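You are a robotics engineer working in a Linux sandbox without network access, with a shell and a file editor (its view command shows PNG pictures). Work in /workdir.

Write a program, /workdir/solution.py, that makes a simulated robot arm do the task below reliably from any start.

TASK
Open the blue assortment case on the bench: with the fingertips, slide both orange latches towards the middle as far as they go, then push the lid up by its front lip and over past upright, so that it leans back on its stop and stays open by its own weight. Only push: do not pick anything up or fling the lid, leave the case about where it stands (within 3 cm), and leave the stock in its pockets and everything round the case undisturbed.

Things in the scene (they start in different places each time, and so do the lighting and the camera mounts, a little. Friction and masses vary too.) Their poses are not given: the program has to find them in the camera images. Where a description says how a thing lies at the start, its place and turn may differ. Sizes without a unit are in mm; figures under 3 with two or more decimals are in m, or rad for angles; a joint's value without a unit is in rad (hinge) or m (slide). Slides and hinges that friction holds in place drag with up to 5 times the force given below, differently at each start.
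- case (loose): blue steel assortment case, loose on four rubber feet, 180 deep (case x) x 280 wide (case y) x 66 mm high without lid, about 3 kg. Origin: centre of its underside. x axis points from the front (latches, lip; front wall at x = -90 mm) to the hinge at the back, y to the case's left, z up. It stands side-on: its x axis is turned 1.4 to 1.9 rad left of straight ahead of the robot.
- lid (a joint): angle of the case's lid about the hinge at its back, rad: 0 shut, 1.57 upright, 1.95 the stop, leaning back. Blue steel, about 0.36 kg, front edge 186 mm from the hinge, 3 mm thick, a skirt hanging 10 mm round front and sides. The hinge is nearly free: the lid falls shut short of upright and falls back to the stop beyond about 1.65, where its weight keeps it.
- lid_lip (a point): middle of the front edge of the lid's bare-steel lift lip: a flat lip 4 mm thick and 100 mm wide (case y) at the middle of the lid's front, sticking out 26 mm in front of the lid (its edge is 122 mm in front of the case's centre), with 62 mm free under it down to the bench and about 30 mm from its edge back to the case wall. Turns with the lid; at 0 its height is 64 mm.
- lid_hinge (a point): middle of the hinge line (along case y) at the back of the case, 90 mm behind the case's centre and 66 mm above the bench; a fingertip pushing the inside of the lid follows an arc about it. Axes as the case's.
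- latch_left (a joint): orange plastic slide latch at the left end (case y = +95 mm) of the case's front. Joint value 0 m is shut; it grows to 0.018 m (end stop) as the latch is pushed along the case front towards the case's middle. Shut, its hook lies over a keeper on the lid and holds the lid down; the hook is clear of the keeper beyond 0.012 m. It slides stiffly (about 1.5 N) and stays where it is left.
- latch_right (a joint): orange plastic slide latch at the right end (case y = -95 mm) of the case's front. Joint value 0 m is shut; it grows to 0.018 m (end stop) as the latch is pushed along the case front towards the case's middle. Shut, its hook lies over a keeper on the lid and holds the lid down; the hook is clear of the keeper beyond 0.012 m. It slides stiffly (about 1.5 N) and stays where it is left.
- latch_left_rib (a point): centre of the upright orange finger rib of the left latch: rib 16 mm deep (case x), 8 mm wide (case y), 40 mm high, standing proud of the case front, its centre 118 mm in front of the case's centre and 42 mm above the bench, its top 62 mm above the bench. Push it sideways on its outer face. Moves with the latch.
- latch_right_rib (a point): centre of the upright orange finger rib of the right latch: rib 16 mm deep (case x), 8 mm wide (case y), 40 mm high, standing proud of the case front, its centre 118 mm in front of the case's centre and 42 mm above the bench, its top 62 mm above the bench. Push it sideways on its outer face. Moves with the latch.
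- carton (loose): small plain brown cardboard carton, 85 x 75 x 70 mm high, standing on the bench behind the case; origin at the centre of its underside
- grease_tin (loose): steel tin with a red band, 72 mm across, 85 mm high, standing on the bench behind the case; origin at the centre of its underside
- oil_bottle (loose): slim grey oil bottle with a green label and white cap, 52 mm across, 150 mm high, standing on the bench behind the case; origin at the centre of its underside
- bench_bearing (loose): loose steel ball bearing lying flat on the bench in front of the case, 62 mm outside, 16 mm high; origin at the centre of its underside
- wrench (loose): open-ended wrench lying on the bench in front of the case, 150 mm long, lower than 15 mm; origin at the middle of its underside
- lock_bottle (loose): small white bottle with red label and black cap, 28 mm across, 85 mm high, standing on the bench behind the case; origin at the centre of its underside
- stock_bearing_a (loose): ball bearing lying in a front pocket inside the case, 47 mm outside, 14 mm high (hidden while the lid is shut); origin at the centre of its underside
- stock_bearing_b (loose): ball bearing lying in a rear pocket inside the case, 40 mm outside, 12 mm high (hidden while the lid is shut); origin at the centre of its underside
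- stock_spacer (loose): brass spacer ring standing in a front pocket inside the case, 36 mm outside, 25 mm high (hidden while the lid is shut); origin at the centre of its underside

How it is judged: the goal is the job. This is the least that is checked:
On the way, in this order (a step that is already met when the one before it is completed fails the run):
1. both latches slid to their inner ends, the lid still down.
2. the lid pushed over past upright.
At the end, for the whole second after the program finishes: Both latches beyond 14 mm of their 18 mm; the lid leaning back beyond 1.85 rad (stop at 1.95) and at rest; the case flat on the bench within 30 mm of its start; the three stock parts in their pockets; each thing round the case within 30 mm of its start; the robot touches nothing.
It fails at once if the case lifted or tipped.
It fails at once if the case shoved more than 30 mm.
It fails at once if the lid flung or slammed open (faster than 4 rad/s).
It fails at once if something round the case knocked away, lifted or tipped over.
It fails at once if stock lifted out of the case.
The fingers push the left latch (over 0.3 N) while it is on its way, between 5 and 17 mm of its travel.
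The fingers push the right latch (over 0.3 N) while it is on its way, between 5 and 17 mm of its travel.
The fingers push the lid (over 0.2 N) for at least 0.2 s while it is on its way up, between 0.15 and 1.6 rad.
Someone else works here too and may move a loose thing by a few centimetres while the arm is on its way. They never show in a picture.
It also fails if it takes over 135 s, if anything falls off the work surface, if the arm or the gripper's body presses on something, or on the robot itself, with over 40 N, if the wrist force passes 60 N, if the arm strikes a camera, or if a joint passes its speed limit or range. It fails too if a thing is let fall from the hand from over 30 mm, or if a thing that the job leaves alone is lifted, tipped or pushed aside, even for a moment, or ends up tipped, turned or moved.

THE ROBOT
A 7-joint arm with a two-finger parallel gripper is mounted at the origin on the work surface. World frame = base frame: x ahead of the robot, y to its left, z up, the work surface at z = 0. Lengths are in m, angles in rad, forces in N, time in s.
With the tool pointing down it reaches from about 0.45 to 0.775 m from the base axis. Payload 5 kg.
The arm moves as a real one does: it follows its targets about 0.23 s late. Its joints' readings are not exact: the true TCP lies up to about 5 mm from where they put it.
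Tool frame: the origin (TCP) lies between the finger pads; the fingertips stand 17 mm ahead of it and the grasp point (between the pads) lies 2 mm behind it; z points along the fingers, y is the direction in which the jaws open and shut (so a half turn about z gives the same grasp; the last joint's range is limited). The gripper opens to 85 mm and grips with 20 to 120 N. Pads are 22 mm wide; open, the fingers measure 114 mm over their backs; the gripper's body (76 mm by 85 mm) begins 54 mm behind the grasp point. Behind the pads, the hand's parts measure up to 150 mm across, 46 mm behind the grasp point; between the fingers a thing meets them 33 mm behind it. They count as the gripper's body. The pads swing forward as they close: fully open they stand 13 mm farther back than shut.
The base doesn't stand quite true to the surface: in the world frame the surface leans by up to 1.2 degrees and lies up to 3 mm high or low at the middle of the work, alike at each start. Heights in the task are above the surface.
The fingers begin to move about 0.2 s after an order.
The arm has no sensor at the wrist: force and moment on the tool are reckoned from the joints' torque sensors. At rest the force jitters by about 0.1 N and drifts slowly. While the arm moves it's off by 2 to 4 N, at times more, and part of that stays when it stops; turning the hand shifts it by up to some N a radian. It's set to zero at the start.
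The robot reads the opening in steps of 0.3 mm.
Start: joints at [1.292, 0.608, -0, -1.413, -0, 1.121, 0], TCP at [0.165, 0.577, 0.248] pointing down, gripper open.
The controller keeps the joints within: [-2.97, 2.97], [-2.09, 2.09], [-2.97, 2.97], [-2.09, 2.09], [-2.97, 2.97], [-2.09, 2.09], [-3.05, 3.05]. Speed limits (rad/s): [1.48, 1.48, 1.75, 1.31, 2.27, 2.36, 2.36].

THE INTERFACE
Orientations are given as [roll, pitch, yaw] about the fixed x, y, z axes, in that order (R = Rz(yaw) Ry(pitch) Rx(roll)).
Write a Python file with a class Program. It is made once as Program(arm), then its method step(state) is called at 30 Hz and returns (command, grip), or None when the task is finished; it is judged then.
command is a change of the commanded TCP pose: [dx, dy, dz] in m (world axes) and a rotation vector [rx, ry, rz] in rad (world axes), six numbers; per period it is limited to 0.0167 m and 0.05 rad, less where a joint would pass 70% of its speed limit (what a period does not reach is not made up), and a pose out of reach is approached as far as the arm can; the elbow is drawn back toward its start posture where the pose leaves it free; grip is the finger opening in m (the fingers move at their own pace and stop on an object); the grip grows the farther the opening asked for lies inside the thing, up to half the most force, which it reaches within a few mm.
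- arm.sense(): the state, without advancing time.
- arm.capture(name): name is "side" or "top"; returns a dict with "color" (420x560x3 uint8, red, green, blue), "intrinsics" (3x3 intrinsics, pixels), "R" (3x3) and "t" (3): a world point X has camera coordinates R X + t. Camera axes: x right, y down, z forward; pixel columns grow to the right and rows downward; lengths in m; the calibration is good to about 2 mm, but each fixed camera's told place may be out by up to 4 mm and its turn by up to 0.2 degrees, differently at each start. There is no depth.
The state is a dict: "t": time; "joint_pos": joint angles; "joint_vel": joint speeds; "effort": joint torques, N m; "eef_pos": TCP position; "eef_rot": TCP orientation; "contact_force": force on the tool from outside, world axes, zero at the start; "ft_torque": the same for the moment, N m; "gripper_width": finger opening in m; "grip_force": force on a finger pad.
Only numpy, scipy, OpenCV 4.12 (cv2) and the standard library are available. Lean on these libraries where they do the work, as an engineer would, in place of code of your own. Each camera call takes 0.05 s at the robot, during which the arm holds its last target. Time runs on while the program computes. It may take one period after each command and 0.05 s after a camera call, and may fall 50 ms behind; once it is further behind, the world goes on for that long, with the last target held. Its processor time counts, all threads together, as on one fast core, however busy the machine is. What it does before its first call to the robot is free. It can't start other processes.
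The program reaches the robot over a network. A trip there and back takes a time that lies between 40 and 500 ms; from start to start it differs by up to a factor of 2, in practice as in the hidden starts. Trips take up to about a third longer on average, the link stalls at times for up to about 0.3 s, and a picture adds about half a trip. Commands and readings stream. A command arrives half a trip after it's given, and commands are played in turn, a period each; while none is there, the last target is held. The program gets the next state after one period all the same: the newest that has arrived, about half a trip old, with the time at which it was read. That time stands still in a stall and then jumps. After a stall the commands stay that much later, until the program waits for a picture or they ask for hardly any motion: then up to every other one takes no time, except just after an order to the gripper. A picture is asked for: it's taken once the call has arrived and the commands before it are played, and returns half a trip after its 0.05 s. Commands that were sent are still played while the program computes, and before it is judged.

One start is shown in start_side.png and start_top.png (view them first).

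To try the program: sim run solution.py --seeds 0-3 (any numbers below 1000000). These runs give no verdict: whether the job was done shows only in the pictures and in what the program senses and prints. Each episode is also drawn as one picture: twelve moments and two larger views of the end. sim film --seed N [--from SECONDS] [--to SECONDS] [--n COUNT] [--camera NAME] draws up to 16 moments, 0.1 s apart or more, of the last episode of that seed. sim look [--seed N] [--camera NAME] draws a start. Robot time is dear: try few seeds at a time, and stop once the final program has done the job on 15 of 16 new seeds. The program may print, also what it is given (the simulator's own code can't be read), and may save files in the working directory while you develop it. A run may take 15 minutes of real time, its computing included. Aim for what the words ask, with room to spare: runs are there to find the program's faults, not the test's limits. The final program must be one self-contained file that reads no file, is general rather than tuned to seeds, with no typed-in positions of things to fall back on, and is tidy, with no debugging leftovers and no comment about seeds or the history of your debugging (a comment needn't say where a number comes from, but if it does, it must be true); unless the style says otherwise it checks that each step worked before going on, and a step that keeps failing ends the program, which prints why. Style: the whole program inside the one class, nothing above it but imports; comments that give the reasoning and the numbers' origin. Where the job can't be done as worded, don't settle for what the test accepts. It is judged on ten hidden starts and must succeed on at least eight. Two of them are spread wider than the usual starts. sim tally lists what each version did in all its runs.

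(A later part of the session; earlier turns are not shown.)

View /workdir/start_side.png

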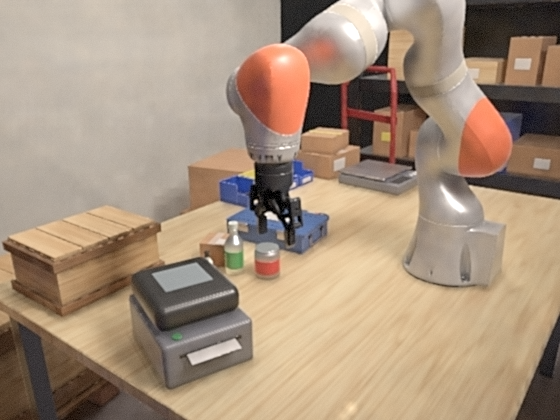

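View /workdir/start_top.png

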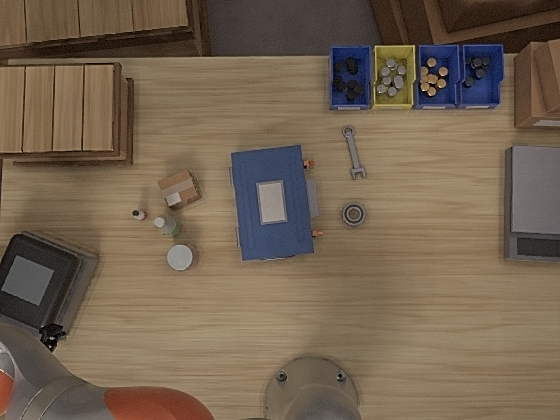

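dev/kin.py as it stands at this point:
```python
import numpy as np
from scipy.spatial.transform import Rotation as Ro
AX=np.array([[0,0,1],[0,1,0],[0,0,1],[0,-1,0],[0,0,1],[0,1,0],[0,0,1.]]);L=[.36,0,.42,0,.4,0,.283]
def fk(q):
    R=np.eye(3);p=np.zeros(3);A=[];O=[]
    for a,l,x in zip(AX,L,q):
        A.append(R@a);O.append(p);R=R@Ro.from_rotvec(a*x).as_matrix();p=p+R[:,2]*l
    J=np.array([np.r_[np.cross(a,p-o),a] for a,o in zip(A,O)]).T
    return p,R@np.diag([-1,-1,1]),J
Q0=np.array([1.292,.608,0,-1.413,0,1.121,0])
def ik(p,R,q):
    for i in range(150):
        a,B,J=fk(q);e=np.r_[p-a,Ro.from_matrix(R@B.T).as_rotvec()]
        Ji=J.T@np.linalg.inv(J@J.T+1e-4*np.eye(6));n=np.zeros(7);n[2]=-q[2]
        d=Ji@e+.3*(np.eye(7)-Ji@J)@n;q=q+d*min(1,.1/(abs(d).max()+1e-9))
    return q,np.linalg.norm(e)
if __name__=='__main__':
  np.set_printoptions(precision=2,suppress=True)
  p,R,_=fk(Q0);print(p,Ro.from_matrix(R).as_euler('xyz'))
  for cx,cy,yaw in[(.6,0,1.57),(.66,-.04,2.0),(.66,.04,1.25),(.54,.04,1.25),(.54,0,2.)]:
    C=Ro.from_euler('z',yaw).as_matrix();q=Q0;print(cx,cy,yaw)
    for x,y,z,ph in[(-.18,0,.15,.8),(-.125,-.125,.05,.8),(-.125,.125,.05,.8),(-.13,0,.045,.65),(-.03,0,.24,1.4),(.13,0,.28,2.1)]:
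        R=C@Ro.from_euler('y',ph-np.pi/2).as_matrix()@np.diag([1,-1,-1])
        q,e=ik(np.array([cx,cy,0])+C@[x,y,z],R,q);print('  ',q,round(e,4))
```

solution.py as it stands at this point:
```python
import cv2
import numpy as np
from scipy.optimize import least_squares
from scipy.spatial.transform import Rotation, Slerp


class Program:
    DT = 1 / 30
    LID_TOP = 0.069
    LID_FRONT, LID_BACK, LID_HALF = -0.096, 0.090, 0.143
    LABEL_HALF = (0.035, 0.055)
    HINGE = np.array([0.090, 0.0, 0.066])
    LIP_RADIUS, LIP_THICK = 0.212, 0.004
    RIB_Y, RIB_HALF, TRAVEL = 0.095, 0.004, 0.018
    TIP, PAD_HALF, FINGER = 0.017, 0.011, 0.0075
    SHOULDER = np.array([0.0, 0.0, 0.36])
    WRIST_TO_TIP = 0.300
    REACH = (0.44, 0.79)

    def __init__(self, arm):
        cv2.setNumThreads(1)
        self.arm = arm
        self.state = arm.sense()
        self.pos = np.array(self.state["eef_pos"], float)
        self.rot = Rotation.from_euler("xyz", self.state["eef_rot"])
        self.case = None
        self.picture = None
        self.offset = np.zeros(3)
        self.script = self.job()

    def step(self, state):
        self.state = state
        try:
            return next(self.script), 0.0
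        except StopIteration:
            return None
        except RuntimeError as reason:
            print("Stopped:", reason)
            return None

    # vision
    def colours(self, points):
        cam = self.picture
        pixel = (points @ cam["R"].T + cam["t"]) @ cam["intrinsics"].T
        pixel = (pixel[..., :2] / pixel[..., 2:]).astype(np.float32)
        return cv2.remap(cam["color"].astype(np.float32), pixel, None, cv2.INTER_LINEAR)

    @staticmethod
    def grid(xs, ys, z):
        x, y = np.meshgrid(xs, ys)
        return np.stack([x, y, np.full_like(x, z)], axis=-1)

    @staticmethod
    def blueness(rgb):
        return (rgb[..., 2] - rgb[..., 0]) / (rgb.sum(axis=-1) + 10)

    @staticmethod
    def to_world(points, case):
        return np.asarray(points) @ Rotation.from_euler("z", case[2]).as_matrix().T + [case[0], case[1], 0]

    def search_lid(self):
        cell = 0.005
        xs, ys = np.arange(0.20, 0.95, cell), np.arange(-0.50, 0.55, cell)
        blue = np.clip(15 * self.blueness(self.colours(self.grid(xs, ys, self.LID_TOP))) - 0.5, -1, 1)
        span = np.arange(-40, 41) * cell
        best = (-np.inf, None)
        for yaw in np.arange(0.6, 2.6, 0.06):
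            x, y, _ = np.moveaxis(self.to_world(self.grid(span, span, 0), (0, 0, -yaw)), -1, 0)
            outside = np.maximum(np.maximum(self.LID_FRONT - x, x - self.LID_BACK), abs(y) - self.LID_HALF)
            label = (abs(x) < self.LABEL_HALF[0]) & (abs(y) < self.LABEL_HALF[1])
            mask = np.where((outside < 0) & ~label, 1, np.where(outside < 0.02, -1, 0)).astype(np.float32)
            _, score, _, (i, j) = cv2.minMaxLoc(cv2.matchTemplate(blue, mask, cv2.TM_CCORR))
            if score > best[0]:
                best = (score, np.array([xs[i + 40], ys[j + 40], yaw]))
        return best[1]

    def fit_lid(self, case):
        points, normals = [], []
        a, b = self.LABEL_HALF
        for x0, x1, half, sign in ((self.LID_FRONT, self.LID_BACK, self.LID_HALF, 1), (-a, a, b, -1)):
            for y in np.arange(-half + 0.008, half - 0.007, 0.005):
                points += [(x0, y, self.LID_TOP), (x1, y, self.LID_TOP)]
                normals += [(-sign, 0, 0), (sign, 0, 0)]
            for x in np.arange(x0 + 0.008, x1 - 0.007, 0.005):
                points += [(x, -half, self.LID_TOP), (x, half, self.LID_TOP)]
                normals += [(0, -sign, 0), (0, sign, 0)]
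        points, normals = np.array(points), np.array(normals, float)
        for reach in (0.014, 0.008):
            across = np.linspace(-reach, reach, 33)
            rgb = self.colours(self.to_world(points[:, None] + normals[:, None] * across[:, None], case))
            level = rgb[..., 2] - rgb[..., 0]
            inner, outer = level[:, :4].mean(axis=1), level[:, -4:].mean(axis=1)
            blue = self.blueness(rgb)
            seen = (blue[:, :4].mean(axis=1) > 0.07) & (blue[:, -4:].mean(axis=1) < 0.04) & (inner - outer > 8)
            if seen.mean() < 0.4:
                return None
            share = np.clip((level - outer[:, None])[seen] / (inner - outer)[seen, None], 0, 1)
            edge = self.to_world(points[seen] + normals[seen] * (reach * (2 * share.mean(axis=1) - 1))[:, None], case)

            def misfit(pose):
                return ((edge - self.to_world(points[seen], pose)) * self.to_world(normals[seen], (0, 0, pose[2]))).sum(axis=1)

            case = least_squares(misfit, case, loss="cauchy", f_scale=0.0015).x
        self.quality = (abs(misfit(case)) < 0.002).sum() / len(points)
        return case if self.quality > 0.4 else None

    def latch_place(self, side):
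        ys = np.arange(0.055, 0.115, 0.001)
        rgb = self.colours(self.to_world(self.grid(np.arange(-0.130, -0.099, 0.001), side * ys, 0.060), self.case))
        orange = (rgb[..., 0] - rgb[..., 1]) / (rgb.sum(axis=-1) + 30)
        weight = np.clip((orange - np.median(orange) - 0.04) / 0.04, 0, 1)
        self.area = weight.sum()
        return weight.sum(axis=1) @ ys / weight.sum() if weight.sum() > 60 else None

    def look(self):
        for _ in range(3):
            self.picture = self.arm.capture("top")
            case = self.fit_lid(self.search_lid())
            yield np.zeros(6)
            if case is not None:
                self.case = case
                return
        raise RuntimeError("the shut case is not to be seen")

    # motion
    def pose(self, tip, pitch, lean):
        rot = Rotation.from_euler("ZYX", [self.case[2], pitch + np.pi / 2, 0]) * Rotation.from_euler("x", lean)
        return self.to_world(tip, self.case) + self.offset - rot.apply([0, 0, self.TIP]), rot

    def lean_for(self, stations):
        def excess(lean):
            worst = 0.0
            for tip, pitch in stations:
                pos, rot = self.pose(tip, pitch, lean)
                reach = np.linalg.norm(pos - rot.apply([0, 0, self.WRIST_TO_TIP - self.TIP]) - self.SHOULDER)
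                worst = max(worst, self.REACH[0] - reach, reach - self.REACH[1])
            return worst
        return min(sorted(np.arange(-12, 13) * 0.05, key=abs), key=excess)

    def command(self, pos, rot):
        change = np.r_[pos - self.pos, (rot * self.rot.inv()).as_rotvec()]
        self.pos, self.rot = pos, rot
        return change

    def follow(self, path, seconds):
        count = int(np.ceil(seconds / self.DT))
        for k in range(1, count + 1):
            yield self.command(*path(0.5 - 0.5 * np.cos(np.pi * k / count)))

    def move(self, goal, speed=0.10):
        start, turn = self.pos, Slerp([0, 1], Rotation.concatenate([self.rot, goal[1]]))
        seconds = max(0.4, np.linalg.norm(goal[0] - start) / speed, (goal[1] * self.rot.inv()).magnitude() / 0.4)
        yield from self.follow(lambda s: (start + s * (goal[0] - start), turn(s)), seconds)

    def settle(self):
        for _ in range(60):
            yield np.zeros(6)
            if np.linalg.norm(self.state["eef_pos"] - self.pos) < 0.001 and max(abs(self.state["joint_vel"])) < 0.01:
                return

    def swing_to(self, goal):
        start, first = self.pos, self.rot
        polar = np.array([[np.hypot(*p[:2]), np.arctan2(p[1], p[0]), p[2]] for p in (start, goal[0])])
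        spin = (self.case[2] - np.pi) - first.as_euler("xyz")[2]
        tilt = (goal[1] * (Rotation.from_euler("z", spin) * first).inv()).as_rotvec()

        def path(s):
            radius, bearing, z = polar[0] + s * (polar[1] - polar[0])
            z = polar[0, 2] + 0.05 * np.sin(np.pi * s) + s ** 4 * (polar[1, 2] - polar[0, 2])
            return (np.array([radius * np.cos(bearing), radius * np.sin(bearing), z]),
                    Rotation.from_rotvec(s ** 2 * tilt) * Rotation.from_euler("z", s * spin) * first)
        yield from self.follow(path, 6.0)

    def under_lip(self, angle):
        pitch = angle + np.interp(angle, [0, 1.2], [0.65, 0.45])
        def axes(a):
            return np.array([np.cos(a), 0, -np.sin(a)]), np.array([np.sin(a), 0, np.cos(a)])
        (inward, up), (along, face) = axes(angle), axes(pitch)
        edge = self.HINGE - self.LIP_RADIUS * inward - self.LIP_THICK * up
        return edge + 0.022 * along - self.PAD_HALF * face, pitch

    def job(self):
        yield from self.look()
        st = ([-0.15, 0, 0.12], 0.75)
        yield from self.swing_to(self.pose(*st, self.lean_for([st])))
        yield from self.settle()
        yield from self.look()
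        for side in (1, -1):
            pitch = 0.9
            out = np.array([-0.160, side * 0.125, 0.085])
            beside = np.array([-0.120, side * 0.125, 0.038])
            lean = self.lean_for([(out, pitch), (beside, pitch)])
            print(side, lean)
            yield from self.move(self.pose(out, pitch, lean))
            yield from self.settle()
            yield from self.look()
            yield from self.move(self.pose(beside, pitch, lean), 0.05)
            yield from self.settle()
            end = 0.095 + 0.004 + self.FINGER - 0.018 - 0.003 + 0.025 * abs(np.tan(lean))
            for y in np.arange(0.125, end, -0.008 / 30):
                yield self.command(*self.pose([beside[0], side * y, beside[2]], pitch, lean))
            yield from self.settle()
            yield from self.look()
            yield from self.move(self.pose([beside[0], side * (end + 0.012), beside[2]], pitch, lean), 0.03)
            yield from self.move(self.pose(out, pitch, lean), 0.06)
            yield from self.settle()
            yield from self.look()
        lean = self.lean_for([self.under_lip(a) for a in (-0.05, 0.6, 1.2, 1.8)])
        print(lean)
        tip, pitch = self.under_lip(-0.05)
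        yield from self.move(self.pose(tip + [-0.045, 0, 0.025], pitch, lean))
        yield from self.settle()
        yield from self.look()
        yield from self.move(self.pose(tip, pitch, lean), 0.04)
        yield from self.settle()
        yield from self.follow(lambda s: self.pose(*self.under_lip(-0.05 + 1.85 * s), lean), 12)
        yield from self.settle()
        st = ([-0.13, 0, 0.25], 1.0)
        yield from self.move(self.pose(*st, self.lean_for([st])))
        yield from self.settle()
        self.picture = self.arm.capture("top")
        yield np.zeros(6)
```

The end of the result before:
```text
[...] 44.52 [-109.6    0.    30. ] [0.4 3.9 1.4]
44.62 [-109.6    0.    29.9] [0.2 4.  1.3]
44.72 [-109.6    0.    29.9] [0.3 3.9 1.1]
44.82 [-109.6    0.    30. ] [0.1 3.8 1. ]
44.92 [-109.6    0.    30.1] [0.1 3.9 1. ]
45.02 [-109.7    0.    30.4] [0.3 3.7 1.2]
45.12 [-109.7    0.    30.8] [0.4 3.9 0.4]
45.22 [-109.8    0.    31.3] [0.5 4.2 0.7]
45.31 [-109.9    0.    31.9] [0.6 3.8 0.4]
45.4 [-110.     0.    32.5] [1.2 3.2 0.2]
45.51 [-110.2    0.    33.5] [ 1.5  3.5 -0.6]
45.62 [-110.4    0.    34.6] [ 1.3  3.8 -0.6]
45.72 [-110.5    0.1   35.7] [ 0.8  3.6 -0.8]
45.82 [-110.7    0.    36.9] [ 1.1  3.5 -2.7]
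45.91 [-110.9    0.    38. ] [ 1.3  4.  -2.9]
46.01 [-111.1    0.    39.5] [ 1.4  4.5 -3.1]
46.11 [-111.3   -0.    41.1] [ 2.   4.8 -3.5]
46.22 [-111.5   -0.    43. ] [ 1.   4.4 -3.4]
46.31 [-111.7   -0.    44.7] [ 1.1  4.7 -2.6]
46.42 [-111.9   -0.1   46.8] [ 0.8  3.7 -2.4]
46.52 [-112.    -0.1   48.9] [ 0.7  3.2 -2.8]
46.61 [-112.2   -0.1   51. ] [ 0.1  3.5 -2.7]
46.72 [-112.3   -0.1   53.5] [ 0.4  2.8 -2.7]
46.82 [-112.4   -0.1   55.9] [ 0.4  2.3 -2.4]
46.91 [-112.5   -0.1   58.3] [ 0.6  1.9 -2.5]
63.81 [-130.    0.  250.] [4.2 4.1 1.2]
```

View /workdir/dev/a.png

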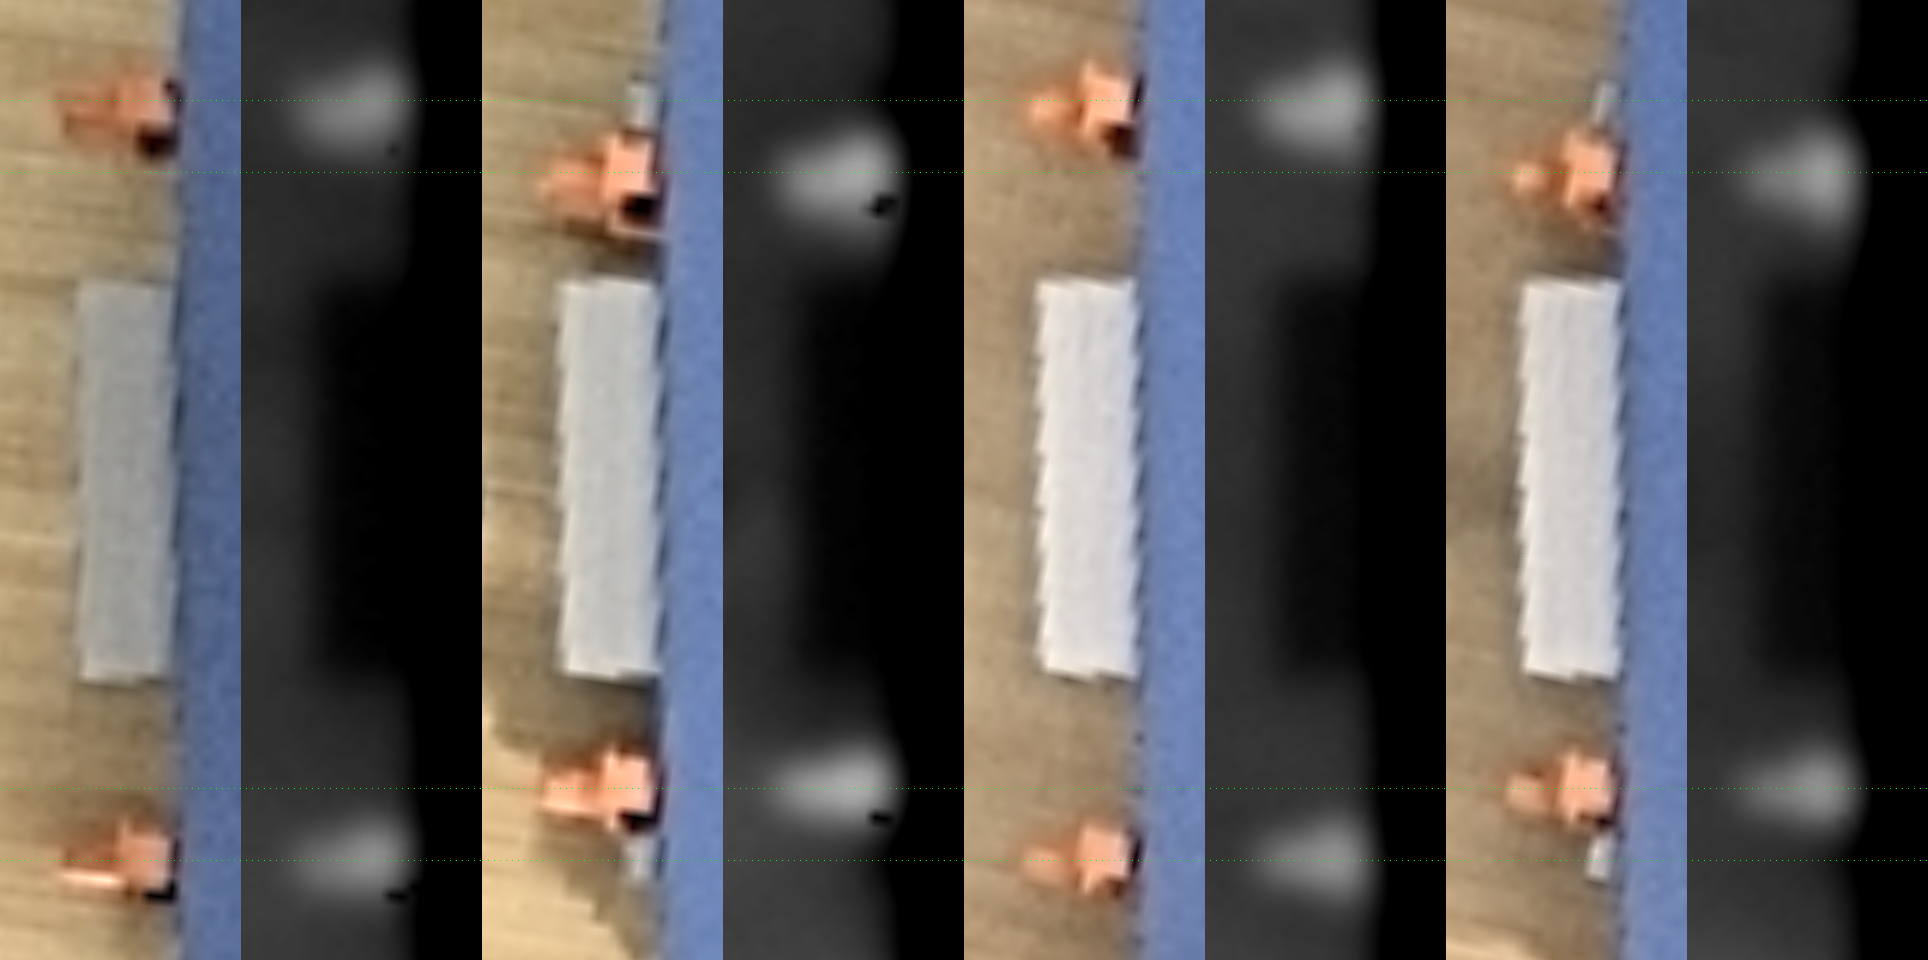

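```bash
cd /workdir; python3 - <<'E'
s=open('solution.py').read()
s=s[:s.index('    def job(self)')]+'''    def job(self):
        yield from self.look()
        st = ([-0.0, 0, 0.115], 0.75)
        yield from self.swing_to(self.pose(*st, self.lean_for([st])))
        yield from self.settle()
        yield from self.look()
        st = ([-0.035, 0.1, 0.115], 0.75)
        yield from self.move(self.pose(*st, self.lean_for([st])))
        yield from self.settle()
        yield from self.look()
'''
open('dev/he.py','w').write(s+open('dev/wrap.txt').read())
E
rm dev/log_*.bak 2>/dev/null; mkdir -p dev/old; mv dev/log_* dev/old; sim run dev/he.py --seeds 19-24 | grep -v drawn
cat > dev/h.py <<'E'
import sys,glob;sys.path[:0]=['.','dev']
import pickle,numpy as np,cv2
from scipy.spatial.transform import Rotation as Ro
from solution import Program
np.set_printoptions(precision=4,suppress=True,linewidth=200)
cols=[]
for n in glob.glob('dev/log_*'):
  log,pics=pickle.load(open(n,'rb'))
  class A:
    def sense(s): return log[0][0]
  p=Program(A());o=[]
  for q in pics:
    p.picture=q['c'];c=p.fit_lid(p.search_lid());print(n,c,p.quality,(q['st']['eef_pos']-q['pos'])*1e3)
  for q in pics[-2:]:
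    p.picture=q['c'];st=q['st'];R=Ro.from_euler('xyz',st['eef_rot'])
    g=p.grid(np.arange(-.05,.03,.00025),np.arange(-.04,.04,.00025),0)
    P=st['eef_pos']+R.apply(np.c_[np.full(g[...,0].size,-.011),g[...,1].ravel(),g[...,0].ravel()+.017]).reshape(g.shape)
    v=(p.colours(P)[...,::-1]*1.3).clip(0,255).astype('u1');cv2.circle(v,(200,160),2,(0,255,0),-1);o.append(v)
  cols.append(np.vstack(o))
cv2.imwrite('dev/a.png',np.hstack(cols))
E
python3 dev/h.py
```

View /workdir/dev/a.png

```text
seed 19: ran (13.74 s)
  peaks (forces smoothed over 0.04 s; joint_speed as a share of its limit): {'wrist_N': 1.28, 'joint_speed': 0.37}
  printed:
    /workdir/dev/log_73259.pkl
seed 20: ran (14.22 s)
  peaks (forces smoothed over 0.04 s; joint_speed as a share of its limit): {'wrist_N': 1.09, 'joint_speed': 0.34}
  printed:
    /workdir/dev/log_50116.pkl
seed 21: ran (14.05 s)
  peaks (forces smoothed over 0.04 s; joint_speed as a share of its limit): {'wrist_N': 0.7, 'joint_speed': 0.41}
  printed:
    /workdir/dev/log_1940.pkl
seed 22: ran (14.99 s)
  peaks (forces smoothed over 0.04 s; joint_speed as a share of its limit): {'wrist_N': 1.6, 'joint_speed': 0.29}
  printed:
    /workdir/dev/log_39102.pkl
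seed 23: ran (15.59 s)
  peaks (forces smoothed over 0.04 s; joint_speed as a share of its limit): {'wrist_N': 0.75, 'joint_speed': 0.37}
  printed:
    /workdir/dev/log_39447.pkl
seed 24: ran (14.43 s)
  peaks (forces smoothed over 0.04 s; joint_speed as a share of its limit): {'wrist_N': 0.72, 'joint_speed': 0.36}
  printed:
    /workdir/dev/log_39119.pkl
6 run
dev/log_73259.pkl [ 0.565  -0.0114  1.2989] 1.0 [0. 0. 0.]
dev/log_73259.pkl [ 0.5652 -0.0114  1.2979] 0.8512396694214877 [-0.0182  0.0081 -0.0189]
dev/log_73259.pkl [ 0.565  -0.0114  1.2989] 0.8966942148760331 [ 0.0003 -0.0016 -0.0011]
dev/log_1940.pkl [ 0.6013 -0.0425  1.0016] 1.0 [0. 0. 0.]
dev/log_1940.pkl [ 0.6014 -0.0424  1.002 ] 0.8553719008264463 [-0.0139  0.006  -0.0231]
dev/log_1940.pkl [ 0.6013 -0.0425  1.0006] 0.8925619834710744 [ 0.441  -0.1174 -0.0029]
dev/log_39447.pkl [ 0.5768 -0.0553  1.434 ] 0.9793388429752066 [0. 0. 0.]
dev/log_39447.pkl [ 0.5768 -0.055   1.4344] 0.8181818181818182 [-0.0185  0.0049 -0.0212]
dev/log_39447.pkl [ 0.5768 -0.055   1.4311] 0.9008264462809917 [-0.0014  0.0028 -0.0024]
dev/log_39102.pkl [0.5267 0.1223 2.0834] 1.0 [0. 0. 0.]
dev/log_39102.pkl [0.5265 0.1225 2.0827] 0.8512396694214877 [-0.0109  0.0001 -0.009 ]
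dev/log_39102.pkl [0.5266 0.1224 2.0818] 0.9132231404958677 [0.0008 0.0011 0.0031]
dev/log_39119.pkl [0.5734 0.0018 1.4138] 1.0 [0. 0. 0.]
dev/log_39119.pkl [0.5734 0.0017 1.4138] 0.8636363636363636 [-0.0131 -0.001  -0.0163]
dev/log_39119.pkl [0.5733 0.0018 1.4134] 0.8966942148760331 [-0.0028 -0.0034 -0.0018]
dev/log_50116.pkl [0.5194 0.0389 1.5982] 1.0 [0. 0. 0.]
dev/log_50116.pkl [0.5193 0.039  1.5984] 0.8512396694214877 [-0.0144  0.0075 -0.0123]
dev/log_50116.pkl [0.5193 0.0388 1.5974] 0.9256198347107438 [-0.0012  0.0008  0.0036]
```

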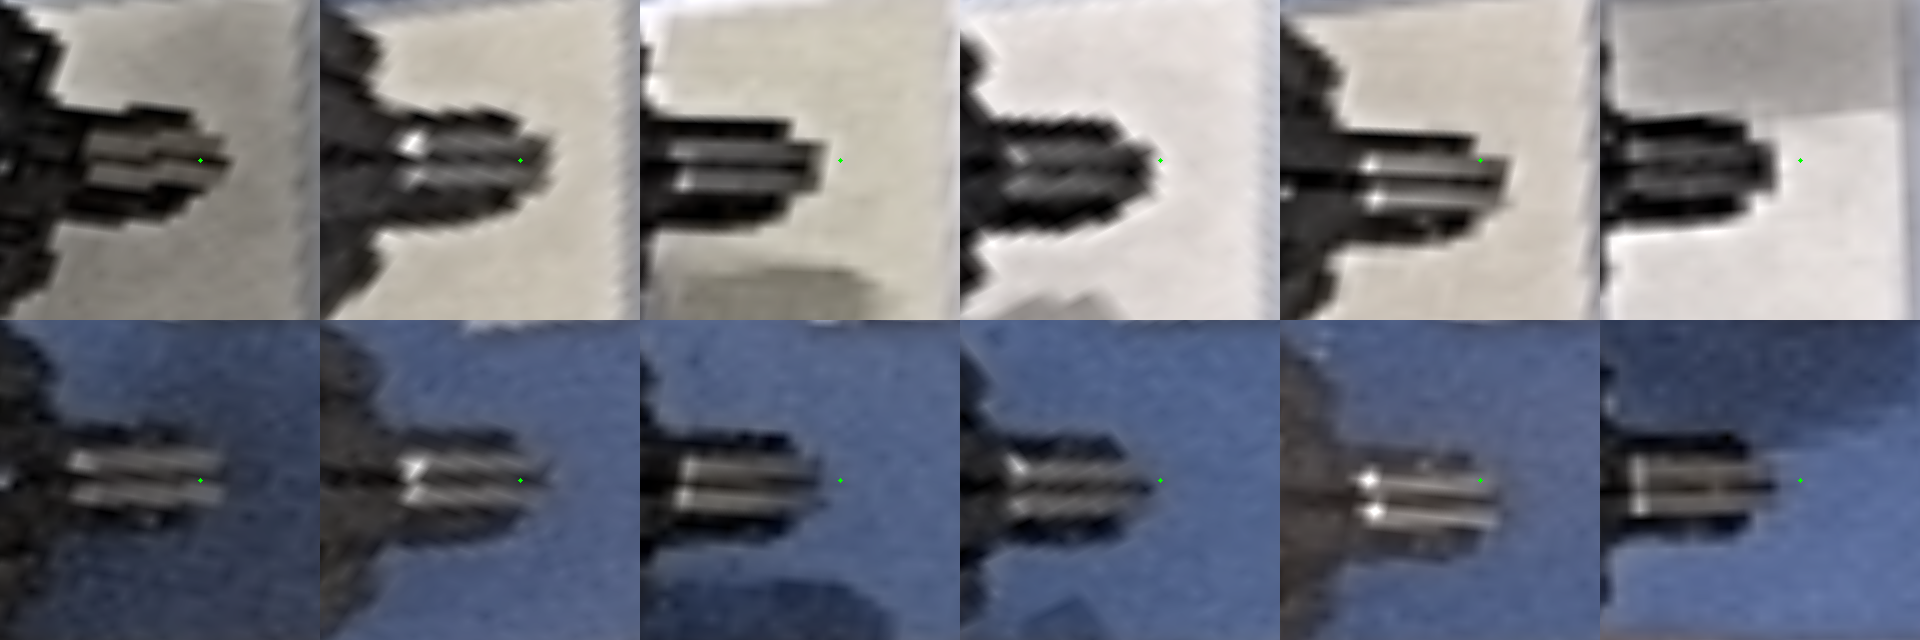

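```bash
cd /workdir; cat > solution.py <<'E'
from collections import deque

import cv2
import numpy as np
from scipy.optimize import least_squares
from scipy.spatial.transform import Rotation, Slerp


class Program:
    """Opens the assortment case by pushing with the closed fingertips.

    The top camera finds the case, and finds it afresh before every touch, as
    someone may have moved it. The hand leans out to the case's front: that gets
    the fingertips under the lip and keeps the case in the camera's view.

    Places are in the case's frame (m) unless called world. A hand pose is the
    place of the fingertips, a pitch (fingers below the case's x axis, rad) and
    a lean (wrist swung along the hinge line, rad). The steps are generators
    that yield one command a period.
    """

    DT = 1 / 30
    TRIES = 3

    # The case, from the task. The lid's width and its label were measured in top pictures.
    LID_TOP = 0.069
    LID_FRONT, LID_BACK, LID_HALF_WIDTH = -0.096, 0.090, 0.143
    LABEL_HALF = (0.035, 0.055)
    HINGE = np.array([0.090, 0.0, 0.066])
    LIP_RADIUS, LIP_THICK = 0.212, 0.004
    RIB_Y, RIB_HALF, TRAVEL = 0.095, 0.004, 0.018

    # The hand, from the task: tips 17 mm ahead of the TCP, pads 22 mm wide, fingers (114 - 85) / 2 mm thick.
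    TIP, PAD_HALF, FINGER = 0.017, 0.011, 0.0145

    # The arm has a KUKA iiwa 14's links (0.36, 0.42, 0.40 m); with them the start joints give the start TCP.
    # Shoulder to wrist is 0.41 m at the elbow's limit and 0.82 m stretched out; REACH stays inside both.
    SHOULDER = np.array([0.0, 0.0, 0.36])
    WRIST_TO_TCP = 0.283
    REACH = (0.435, 0.795)

    # A change of force that only a collision explains: moving alone shifts the reading by 2 to 4 N or a bit more.
    BUMP = 10.0

    def __init__(self, arm):
        cv2.setNumThreads(1)
        self.arm = arm
        self.state = arm.sense()
        self.pos = np.array(self.state["eef_pos"], float)  # commanded TCP pose
        self.rot = Rotation.from_euler("xyz", self.state["eef_rot"])
        self.forces = deque(maxlen=45)  # the last 1.5 s of readings
        self.picture = None
        self.case = None  # world x, y and turn, as the camera has them
        self.offset = np.zeros(3)  # from the camera's idea of a world point to the arm's
        self.script = self.job()

    def step(self, state):
        self.state = state
        self.forces.append(np.array(state["contact_force"], float))
        try:
            return next(self.script), 0.0
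        except StopIteration:
            print("Done: the case is open.")
        except RuntimeError as reason:
            print("Stopped:", reason)
        return None

    # ---------------------------------------------------------------- the job

    def job(self):
        yield from self.look()
        yield from self.swing_over_case()
        yield from self.calibrate()
        for side, name in ((1, "left"), (-1, "right")):
            yield from self.open_latch(side, name)
        yield from self.open_lid()

    def swing_over_case(self):
        """Swings round the base, above the tallest thing on the way (the 150 mm bottle)."""
        goal, goal_rot = self.reachable_pose([0, 0, 0.20], 0.75)
        start, start_rot = self.pos, self.rot
        polar = np.array([[np.hypot(p[0], p[1]), np.arctan2(p[1], p[0]), p[2]] for p in (start, goal)])
        # Turning the hand the way the base turns keeps the last joint well inside its range.
        spin = self.case[2] - np.pi - start_rot.as_euler("xyz")[2]
        tilt = (goal_rot * (Rotation.from_euler("z", spin) * start_rot).inv()).as_rotvec()

        def path(s):
            radius, bearing, z = polar[0] + s * (polar[1] - polar[0])
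            return (np.array([radius * np.cos(bearing), radius * np.sin(bearing), z + 0.06 * np.sin(np.pi * s)]),
                    Rotation.from_rotvec(s ** 2 * tilt) * Rotation.from_euler("z", s * spin) * start_rot)

        for s in self.ramp(5.0):
            yield self.command(*path(s))

    def calibrate(self):
        """Camera and arm may disagree by over 10 mm, so show the camera the black fingers over the white label."""
        for _ in range(self.TRIES):
            before = self.case
            yield from self.go(self.reachable_pose([0, 0, 0.115], 0.75))
            yield from self.look()
            if np.linalg.norm(self.case[:2] - before[:2]) > 0.008:
                continue  # the case was moved: the label is no longer behind the fingers
            error = self.finger_error()
            if error is not None:
                self.offset = -error
                return
        raise RuntimeError("the camera does not find the fingertips over the lid's label")

    def open_latch(self, side, name):
        """Slides the left (side 1) or right (side -1) latch to its stop, and checks it by feel and by picture."""
        # At this pitch and place the fingers cover the rib (x -126 to -110, z 22 to 62 mm)
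        # and stay 15 mm off the lid's front and 30 mm above the bench.
        pitch, x, z = 0.9, -0.120, 0.040
        lean = self.choose_lean([([x - 0.03, side * 0.13, z + 0.05], pitch), ([x, side * 0.13, z], pitch)])
        # A leaning finger first meets the rib's top corner, 22 mm behind the tips.
        touch = self.RIB_Y + self.RIB_HALF + self.FINGER / np.cos(lean) + 0.022 * abs(np.tan(lean))

        def at(travel):
            return self.pose([x, side * (touch - travel), z], pitch, lean)

        def standing_off():
            return self.pose([x - 0.03, side * (touch + 0.010), z + 0.05], pitch, lean)

        yield from self.go(standing_off())
        yield from self.look()
        shut, slid = self.latch_place(side), 0.0
        for attempt in range(self.TRIES):
            felt = False
            yield from self.move(standing_off())  # by the newest picture
            if (yield from self.move(at(-0.010), 0.04)):
                yield from self.settle()
                felt = yield from self.push_to_stop(at, side, slid, self.TRAVEL + 0.006 + 0.002 * attempt)
                yield from self.move(at(0.004), 0.03, guarded=False)
            yield from self.go(standing_off())
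            yield from self.look()
            slid = shut - self.latch_place(side)
            # The picture reads the travel to about 2 mm; only the force tells that it is the very end.
            if felt and slid > self.TRAVEL - 0.003:
                return
        raise RuntimeError(f"the {name} latch does not reach its stop (it has slid {1000 * slid:.0f} mm)")

    def push_to_stop(self, at, side, slid, farthest):
        """Pushes along at(travel) until the force climbs out of the latch's drag. True if it did.

        The drag is up to 7.5 N and the case itself begins to slide at about 12 N, so the
        stop is told by a rise of 3 N over the drag, not by a fixed level. The last
        millimetres go at 2.5 mm/s, so that the link's and the arm's delay add under 2 mm.
        """
        origin = at(0.0)[0]
        inward = self.to_world([0, -side, 0], (0, 0, self.case[2]))
        free = np.mean(list(self.forces)[-5:], axis=0)
        # The first touch is a rise of force too, so listen only from beyond it.
        listen_from = np.clip(slid + 0.004, 0.011, self.TRAVEL - 0.003)
        travel, trace, waited = -0.010, [], 0
        while waited < 40:  # after the last command, until its readings are surely back
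            reached = (self.state["eef_pos"] - origin) @ inward
            force = (free - self.forces[-1]) @ inward
            trace.append((reached, force))
            drag = [f for r, f in trace if 0.001 < reached - r < 0.003]
            rising = reached > listen_from and len(drag) > 0 and force > np.median(drag) + 3.0
            if rising or force > 13.0:
                return reached > listen_from
            waited += travel >= farthest
            travel = min(farthest, travel + self.DT * (0.008 if travel < 0.013 else 0.0025))
            yield self.command(*at(travel))
        return False

    def open_lid(self):
        """Carries the lip round the hinge on the side of the fingers, then checks the lid's angle in a picture."""
        # The arc starts 8 mm under the lip. It ends well past the lid's balance at 1.65 rad
        # (8 mm of error are 0.04 rad) and short of the stop, so the fingers never press the lid on it.
        first, last = -0.04, 1.80
        lean = self.choose_lean([self.under_lip(angle) for angle in np.linspace(first, last, 7)])
        tip, pitch = self.under_lip(first)

        def standing_off():
            return self.pose(tip + [-0.045, 0, 0.030], pitch, lean)

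        def arc(s):
            return self.pose(*self.under_lip(first + s * (last - first)), lean)

        # Come over the lip and the ribs, not through them.
        yield from self.move(self.pose(tip + [-0.045, 0, 0.055], pitch, lean))
        for _ in range(self.TRIES):
            yield from self.go(standing_off())
            yield from self.look()
            yield from self.move(standing_off())  # by the newest picture
            if not (yield from self.move(arc(0), 0.04)):
                continue
            yield from self.settle()
            # 13 s make at most 0.22 rad/s, so the lid carries no swing into its fall to the stop.
            if not (yield from self.follow(arc, 13.0)):
                continue
            yield from self.settle()
            yield from self.go(self.reachable_pose([-0.15, 0, 0.25], 1.0))
            self.picture = self.arm.capture("top")
            if self.lid_angle() > 1.85:
                return
        raise RuntimeError("the lid does not stay open")

    def under_lip(self, angle):
        """Fingertip place and pitch that hold the lid at this angle.

        The lip's edge lies on the fingers' side, 22 mm behind the tips. The fingers
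        start 0.7 rad steeper than the lid, which keeps the hand's body 25 mm above the
        things lying in front, and end 0.45 rad steeper, which keeps the tips off the skirt.
        """
        def axes(a):
            return np.array([np.cos(a), 0, -np.sin(a)]), np.array([np.sin(a), 0, np.cos(a)])

        pitch = angle + np.interp(angle, [0.0, 1.2], [0.70, 0.45])
        (to_hinge, lid_up), (along, finger_up) = axes(angle), axes(pitch)
        edge = self.HINGE - self.LIP_RADIUS * to_hinge - self.LIP_THICK * lid_up
        return edge + 0.022 * along - self.PAD_HALF * finger_up, pitch

    # ----------------------------------------------------------------- motion

    @staticmethod
    def to_world(points, case):
        return np.asarray(points) @ Rotation.from_euler("z", case[2]).as_matrix().T + [case[0], case[1], 0]

    def pose(self, tip, pitch, lean):
        """World TCP pose. The jaws lie along the hinge line, so the linkage spreads sideways, clear of lid and bench."""
        rot = Rotation.from_euler("ZYX", [self.case[2], pitch + np.pi / 2, lean])
        return self.to_world(tip, self.case) + self.offset - rot.apply([0, 0, self.TIP]), rot

    def choose_lean(self, stations):
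        """The least lean that keeps the wrist within reach at every (tip, pitch).

        Up to 0.45 rad the fingers' linkage stays about 10 mm off the lip and the ribs.
        """
        def excess(lean):
            poses = [self.pose(tip, pitch, lean) for tip, pitch in stations]
            spans = [np.linalg.norm(pos - rot.apply([0, 0, self.WRIST_TO_TCP]) - self.SHOULDER) for pos, rot in poses]
            return max(0.0, self.REACH[0] - min(spans), max(spans) - self.REACH[1])

        return min(sorted(np.arange(-9, 10) * 0.05, key=abs), key=excess)

    def reachable_pose(self, tip, pitch):
        return self.pose(tip, pitch, self.choose_lean([(tip, pitch)]))

    def command(self, pos, rot):
        change = np.r_[pos - self.pos, (rot * self.rot.inv()).as_rotvec()]
        self.pos, self.rot = pos, rot
        return change

    def ramp(self, seconds):
        """From 0 to 1, one value a period, starting and ending at rest."""
        count = int(np.ceil(seconds / self.DT))
        return 0.5 - 0.5 * np.cos(np.pi * np.arange(1, count + 1) / count)

    def follow(self, path, seconds, guarded=True):
        """Runs along path(0..1). On a bump it goes back the way it came and returns False."""
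        for s in self.ramp(seconds):
            if guarded and np.linalg.norm(self.forces[-1] - self.forces[0]) > self.BUMP:
                for back in self.ramp(max(0.5, s * seconds)):
                    yield self.command(*path(s * (1 - back)))
                yield from self.settle()
                return False
            yield self.command(*path(s))
        return True

    def move(self, goal, speed=0.08, guarded=True):
        """A straight move, at this mean speed or at 0.35 rad/s, whichever takes longer."""
        start, turn = self.pos, Slerp([0, 1], Rotation.concatenate([self.rot, goal[1]]))
        seconds = max(0.1, np.linalg.norm(goal[0] - start) / speed, (goal[1] * self.rot.inv()).magnitude() / 0.35)
        return (yield from self.follow(lambda s: (start + s * (goal[0] - start), turn(s)), seconds, guarded))

    def settle(self):
        """Waits until the arm stands at the commanded pose. True if it got there."""
        for _ in range(90):  # 3 s: well over the longest trip, a stall and the arm's lag together
            yield np.zeros(6)
            arrived = np.linalg.norm(self.state["eef_pos"] - self.pos) < 0.0015
            if arrived and np.abs(self.state["joint_vel"]).max() < 0.02:
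                break
        else:
            # The controller drops what it cannot reach, so go on from where the arm is.
            self.pos = np.array(self.state["eef_pos"], float)
            self.rot = Rotation.from_euler("xyz", self.state["eef_rot"])
        self.forces = deque(list(self.forces)[-5:], maxlen=self.forces.maxlen)
        return arrived

    def go(self, goal):
        """Moves through free space and comes to rest there."""
        for _ in range(self.TRIES):
            if (yield from self.move(goal)) and (yield from self.settle()):
                return
        raise RuntimeError("the arm is blocked, or the place is out of its reach")

    # ----------------------------------------------------------------- vision

    def look(self):
        """Takes a top picture and finds the shut case in it."""
        for _ in range(self.TRIES):
            self.picture = self.arm.capture("top")
            case = self.fit_lid(self.search_lid())
            yield np.zeros(6)
            if case is not None:
                self.case = case
                return
        raise RuntimeError("the camera does not find the shut case")

    def colours(self, points):
        """The picture's colours at a 2-D array of world points."""
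        pixels = (points @ self.picture["R"].T + self.picture["t"]) @ self.picture["intrinsics"].T
        pixels = (pixels[..., :2] / pixels[..., 2:]).astype(np.float32)
        return cv2.remap(self.picture["color"].astype(np.float32), pixels, None, cv2.INTER_LINEAR)

    @staticmethod
    def grid(xs, ys, z):
        x, y = np.meshgrid(xs, ys)
        return np.stack([x, y, np.full_like(x, z)], axis=-1)

    @staticmethod
    def blueness(rgb):
        """About 0.2 on the lid, 0 on grey things and -0.15 on the bench, in light or shade."""
        return (rgb[..., 2] - rgb[..., 0]) / (rgb.sum(axis=-1) + 10)

    def search_lid(self):
        """Rough case pose: the best match, anywhere in front of the robot, of a blue rectangle with a label in it."""
        cell, half = 0.005, 40
        xs, ys = np.arange(0.15, 1.0, cell), np.arange(-0.55, 0.60, cell)
        blue = np.clip(15 * self.blueness(self.colours(self.grid(xs, ys, self.LID_TOP))) - 0.5, -1, 1)
        span = np.arange(-half, half + 1) * cell
        matches = []
        # The case stands side-on with its hinge to the left, which settles front and back.
        for turn in np.arange(0.6, 2.6, 0.06):
            x, y, _ = np.moveaxis(self.to_world(self.grid(span, span, 0), (0, 0, -turn)), -1, 0)
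            outside = np.maximum.reduce([self.LID_FRONT - x, x - self.LID_BACK, abs(y) - self.LID_HALF_WIDTH])
            label = (abs(x) < self.LABEL_HALF[0]) & (abs(y) < self.LABEL_HALF[1])
            template = np.where((outside < 0) & ~label, 1, np.where(outside < 0.02, -1, 0)).astype(np.float32)
            _, score, _, (i, j) = cv2.minMaxLoc(cv2.matchTemplate(blue, template, cv2.TM_CCORR))
            matches.append((score, xs[i + half], ys[j + half], turn))
        return np.array(max(matches)[1:])

    def fit_lid(self, case):
        """Fits the pose to the edges of the lid and its label. None if under half of them are there."""
        points, normals = [], []  # the normals point out of the blue
        label_x, label_y = self.LABEL_HALF
        outlines = ((self.LID_FRONT, self.LID_BACK, self.LID_HALF_WIDTH, 1), (-label_x, label_x, label_y, -1))
        for front, back, half, sign in outlines:
            for y in np.arange(-half + 0.008, half - 0.007, 0.005):
                points += [(front, y, self.LID_TOP), (back, y, self.LID_TOP)]
                normals += [(-sign, 0, 0), (sign, 0, 0)]
            for x in np.arange(front + 0.008, back - 0.007, 0.005):
                points += [(x, -half, self.LID_TOP), (x, half, self.LID_TOP)]
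                normals += [(0, -sign, 0), (0, sign, 0)]
        points, normals = np.array(points), np.array(normals, float)

        for width in (0.014, 0.008):
            across = np.linspace(-width, width, 33)
            rgb = self.colours(self.to_world(points[:, None] + normals[:, None] * across[:, None], case))
            blue, level = self.blueness(rgb), rgb[..., 2] - rgb[..., 0]
            inner, outer = level[:, :4].mean(axis=1), level[:, -4:].mean(axis=1)
            seen = (blue[:, :4].mean(axis=1) > 0.07) & (blue[:, -4:].mean(axis=1) < 0.04) & (inner - outer > 8)
            if seen.mean() < 0.5:
                return None
            # The blue share of each profile places its edge to a fraction of a pixel.
            share = np.clip((level - outer[:, None])[seen] / (inner - outer)[seen, None], 0, 1).mean(axis=1)
            edges = self.to_world(points[seen] + normals[seen] * (width * (2 * share - 1))[:, None], case)

            def misfit(pose):
                outward = self.to_world(normals[seen], (0, 0, pose[2]))
                return ((edges - self.to_world(points[seen], pose)) * outward).sum(axis=1)

            case = least_squares(misfit, case, loss="cauchy", f_scale=0.0015).x
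        return case if (abs(misfit(case)) < 0.002).sum() > len(points) / 2 else None

    def finger_error(self):
        """Level world step from where the arm reckons the fingertips to where the camera sees them, or None."""
        rot = Rotation.from_euler("xyz", self.state["eef_rot"])
        axes = rot.as_matrix()[:, [2, 1, 0]].T  # along the fingers, across them, down through them
        corner = self.state["eef_pos"] + self.TIP * axes[0] - self.PAD_HALF * axes[2]
        # Outline of the fingers' upper side in mm, as top pictures show it: the pads stand 8 mm beyond the backs.
        along, across = np.meshgrid(np.arange(-28, 9), np.arange(-21, 22))
        finger = ((along <= -8) & (abs(across) < 1000 * self.FINGER)) | ((along <= 0) & (abs(across) <= 7))
        margin = 22
        view = self.grid(np.arange(-28 - margin, 9 + margin) / 1000, np.arange(-21 - margin, 22 + margin) / 1000, 0)
        grey = np.sqrt(self.colours(corner + view @ axes).mean(axis=-1))  # the root tones down shadows on the label
        _, score, _, (i, j) = cv2.minMaxLoc(cv2.matchTemplate(grey, (~finger).astype(np.float32), cv2.TM_CCOEFF_NORMED))
        if score < 0.6:
            return None
        camera = -self.picture["R"].T @ self.picture["t"]
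        ray = axes @ (corner - camera)
        flank = self.PAD_HALF * ray[1] / ray[2]  # the flank facing the camera widens the outline on its side
        seen = corner + np.array([(i - margin) / 1000, (j - margin) / 1000 + flank, 0]) @ axes
        return camera + (seen - camera) * (corner[2] - camera[2]) / (seen[2] - camera[2]) - corner

    def latch_place(self, side):
        """Distance of the latch's orange from the case's middle. Its bias is the same shut and open: use differences."""
        ys = np.arange(0.052, 0.120, 0.001)
        rgb = self.colours(self.to_world(self.grid(np.arange(-0.126, -0.101, 0.001), side * ys, 0.060), self.case))
        orange = (rgb[..., 0] - rgb[..., 1]).mean(axis=1)
        bench = np.percentile(orange, 30)
        if orange.max() - bench < 8:
            raise RuntimeError("the camera does not find a latch")
        weight = np.maximum(orange - (orange.max() + bench) / 2, 0)
        return weight @ ys / weight.sum()

    def lid_angle(self):
        """Angle of a lid that leans back: the farthest at which its front edge, beside the lip, would look blue."""
        angles, ys = np.meshgrid(np.arange(1.4, 2.2, 0.01), np.r_[-0.13:-0.06:0.01, 0.07:0.14:0.01])
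        radius = self.LID_BACK - self.LID_FRONT
        edge = self.HINGE + np.stack([-radius * np.cos(angles), ys, radius * np.sin(angles)], axis=-1)
        blue = np.median(self.blueness(self.colours(self.to_world(edge, self.case))), axis=0) > 0.03
        return angles[0, blue].max(initial=0.0)
E
cat > dev/t1.py <<'E'
import sys,glob;sys.path[:0]=['.','dev']
import pickle,numpy as np,cv2,time
from solution import Program
from kin import *
np.set_printoptions(precision=2,suppress=True,linewidth=200)
class A:
    def sense(s): return log[0][0]
mm=cv2.minMaxLoc
for n in glob.glob('dev/log_*'):
  log,pics=pickle.load(open(n,'rb'));p=Program(A());q=pics[1];p.picture=q['c'];p.state=q['st'];p.case=q['case']
  cv2.minMaxLoc=lambda x:(print(round(x.max(),2),end=' '),mm(x))[1]
  print(n,p.finger_error()*1e3,p.latch_place(1),p.latch_place(-1),p.lid_angle())
cv2.minMaxLoc=mm
for n in glob.glob('dev/old/log_*'):
  log,pics=pickle.load(open(n,'rb'));p=Program(A())
  for q in pics:
    p.picture=q['c'];c=p.fit_lid(p.search_lid())
    if c is not None:p.case=c
    print(np.array([p.latch_place(1),p.latch_place(-1)])*1e3,round(p.lid_angle(),2))
# reach sweep
for c in [(.6,-.04,1.),(.53,.12,2.08),(.52,-.1,1.75),(.55,.18,1.35),(.545,-.044,1.25),(.62,.06,1.29),(.58,-.034,1.7),(.5,0,1.2),(.52,.1,1.05),(.62,-.1,1.9),(.56,-.1,2.1),(.62,.18,1.2),(.49,.07,1.8)]:
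    p.case=np.array(c);q=Q0*[0,1,1,1,1,1,1]+[0,0,0,0,0,0,1.3];Q=[];E=[];L=[]
    groups=[[([0,0,.115],.75)]]+[[([-.15,s*.13,.09],.9),([-.12,s*.13,.04],.9)] for s in(1,-1)]+[[p.under_lip(a) for a in np.linspace(-.04,1.8,7)],[([-.15,0,.25],1.)]]
    for k,g in enumerate(groups):
        l=p.choose_lean(g);L.append(l)
        if k==3:g=[(g[0][0]+[-.045,0,.03],g[0][1])]+g
        for t,ph in g:
            a,b=p.pose(t,ph,l);q,e=ik(a,b.as_matrix(),q);Q.append(q);E.append(e)
    Q=np.array(Q);print(c,np.array(L),Q.min(0),Q.max(0),round(max(E),4))
E
python3 dev/t1.py
```

```text
0.79 dev/log_73259.pkl [ 1.39  3.42 -0.  ] 0.09354568621029796 0.09445995450668962 1.51
0.88 dev/log_1940.pkl [ 2.2   3.72 -0.  ] 0.09374840145707397 0.09482821246199366 1.5
0.84 dev/log_39447.pkl [-1.06 -4.54  0.  ] 0.09359277695700999 0.0922645264730822 1.57
0.87 dev/log_39102.pkl [ 0.3  -2.35  0.  ] 0.09242515978812677 0.09307562932682947 1.51
0.83 dev/log_39119.pkl [-4.77  5.3   0.  ] 0.09227823496165181 0.09269285838302202 1.53
0.85 dev/log_50116.pkl [-0.25 -5.25 -0.  ] 0.0948790911225555 0.09228928607233669 1.53
[94.96 93.28] 1.46
[94.94 92.81] 1.47
[95.02 92.87] 1.47
[75.84 93.03] 1.47
[76.85 92.92] 1.47
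[76.83 92.96] 1.47
[77.18 75.5 ] 1.46
[76.78 76.12] 1.46
[76.76 76.01] 1.46
[77.21 75.22] 1.95
[94.64 93.16] 1.57
[94.67 93.17] 1.57
[94.58 93.11] 1.57
[75.73 93.19] 1.57
[76.8  92.81] 1.57
[76.8  92.81] 1.57
[77.07 74.94] 1.57
[76.99 76.19] 1.57
[77.05 76.31] 1.57
[77.4  75.94] 1.95
(0.6, -0.04, 1.0) [ 0.   -0.15  0.    0.05  0.  ] [-0.77  0.49 -0.   -1.99 -0.5   0.76  0.45] [ 0.29  1.15  0.   -0.51  1.23  1.95  2.34] 0.0
(0.53, 0.12, 2.08) [0.  0.  0.1 0.  0. ] [-0.39  0.43 -0.   -1.67 -0.69  1.04  0.44] [ 0.78  1.37  0.   -0.53  0.65  1.75  2.16] 0.0
(0.52, -0.1, 1.75) [0.  0.  0.1 0.  0. ] [-0.79  0.38 -0.   -1.76 -0.72  1.02  0.41] [ 0.4   1.39  0.   -0.5   0.6   1.81  2.15] 0.0
(0.55, 0.18, 1.35) [ 0.   -0.25  0.    0.    0.  ] [-0.41  0.43 -0.   -2.   -0.45  0.79  0.45] [ 0.66  1.13  0.   -0.56  1.22  1.97  2.38] 0.0
(0.545, -0.044, 1.25) [0. 0. 0. 0. 0.] [-0.8   0.49 -0.   -1.99 -0.51  0.86  0.42] [ 0.36  1.14  0.   -1.11  0.97  1.66  2.33] 0.0
(0.62, 0.06, 1.29) [0.   0.   0.   0.05 0.  ] [-0.56  0.6  -0.   -1.94 -0.54  0.81  0.53] [ 0.47  1.2   0.   -0.58  1.09  1.87  2.26] 0.0
(0.58, -0.034, 1.7) [0.   0.   0.15 0.   0.  ] [-0.66  0.54 -0.   -1.5  -0.65  1.1   0.51] [ 0.45  1.38  0.   -0.52  0.7   1.72  2.14] 0.0
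(0.5, 0, 1.2) [ 0.   -0.25  0.    0.    0.  ] [-0.8   0.39 -0.   -2.02 -0.46  0.84  0.39] [ 0.43  1.01  0.   -1.17  1.1   1.68  2.44] 0.0
(0.52, 0.1, 1.05) [-0.05 -0.45  0.   -0.1  -0.05] [-0.63  0.28 -0.   -2.1  -0.31  0.78  0.35] [ 0.46  1.12  0.   -0.56  1.39  2.07  2.53] 0.0
(0.62, -0.1, 1.9) [0.   0.   0.45 0.35 0.2 ] [-0.65  0.36 -0.   -1.93 -1.09  0.54  0.51] [ 0.32  1.72  0.   -0.    0.83  1.91  2.25] 0.0081
(0.56, -0.1, 2.1) [0.   0.   0.45 0.15 0.15] [-0.64  1.17 -0.01 -0.94 -0.99  1.51  0.36] [0.35 2.24 0.01 2.08 0.74 2.59 1.01] 0.0405
(0.62, 0.18, 1.2) [ 0.   -0.2   0.    0.35  0.  ] [-0.34  0.47 -0.   -2.05 -0.68  0.26 -0.07] [ 0.66  1.23  0.   -0.39  2.03  1.87  2.57] 0.0
(0.49, 0.07, 1.8) [0. 0. 0. 0. 0.] [-0.58  0.38 -0.   -1.8  -0.6   1.    0.39] [ 0.71  1.2   0.   -0.94  0.75  1.49  2.29] 0.0
```

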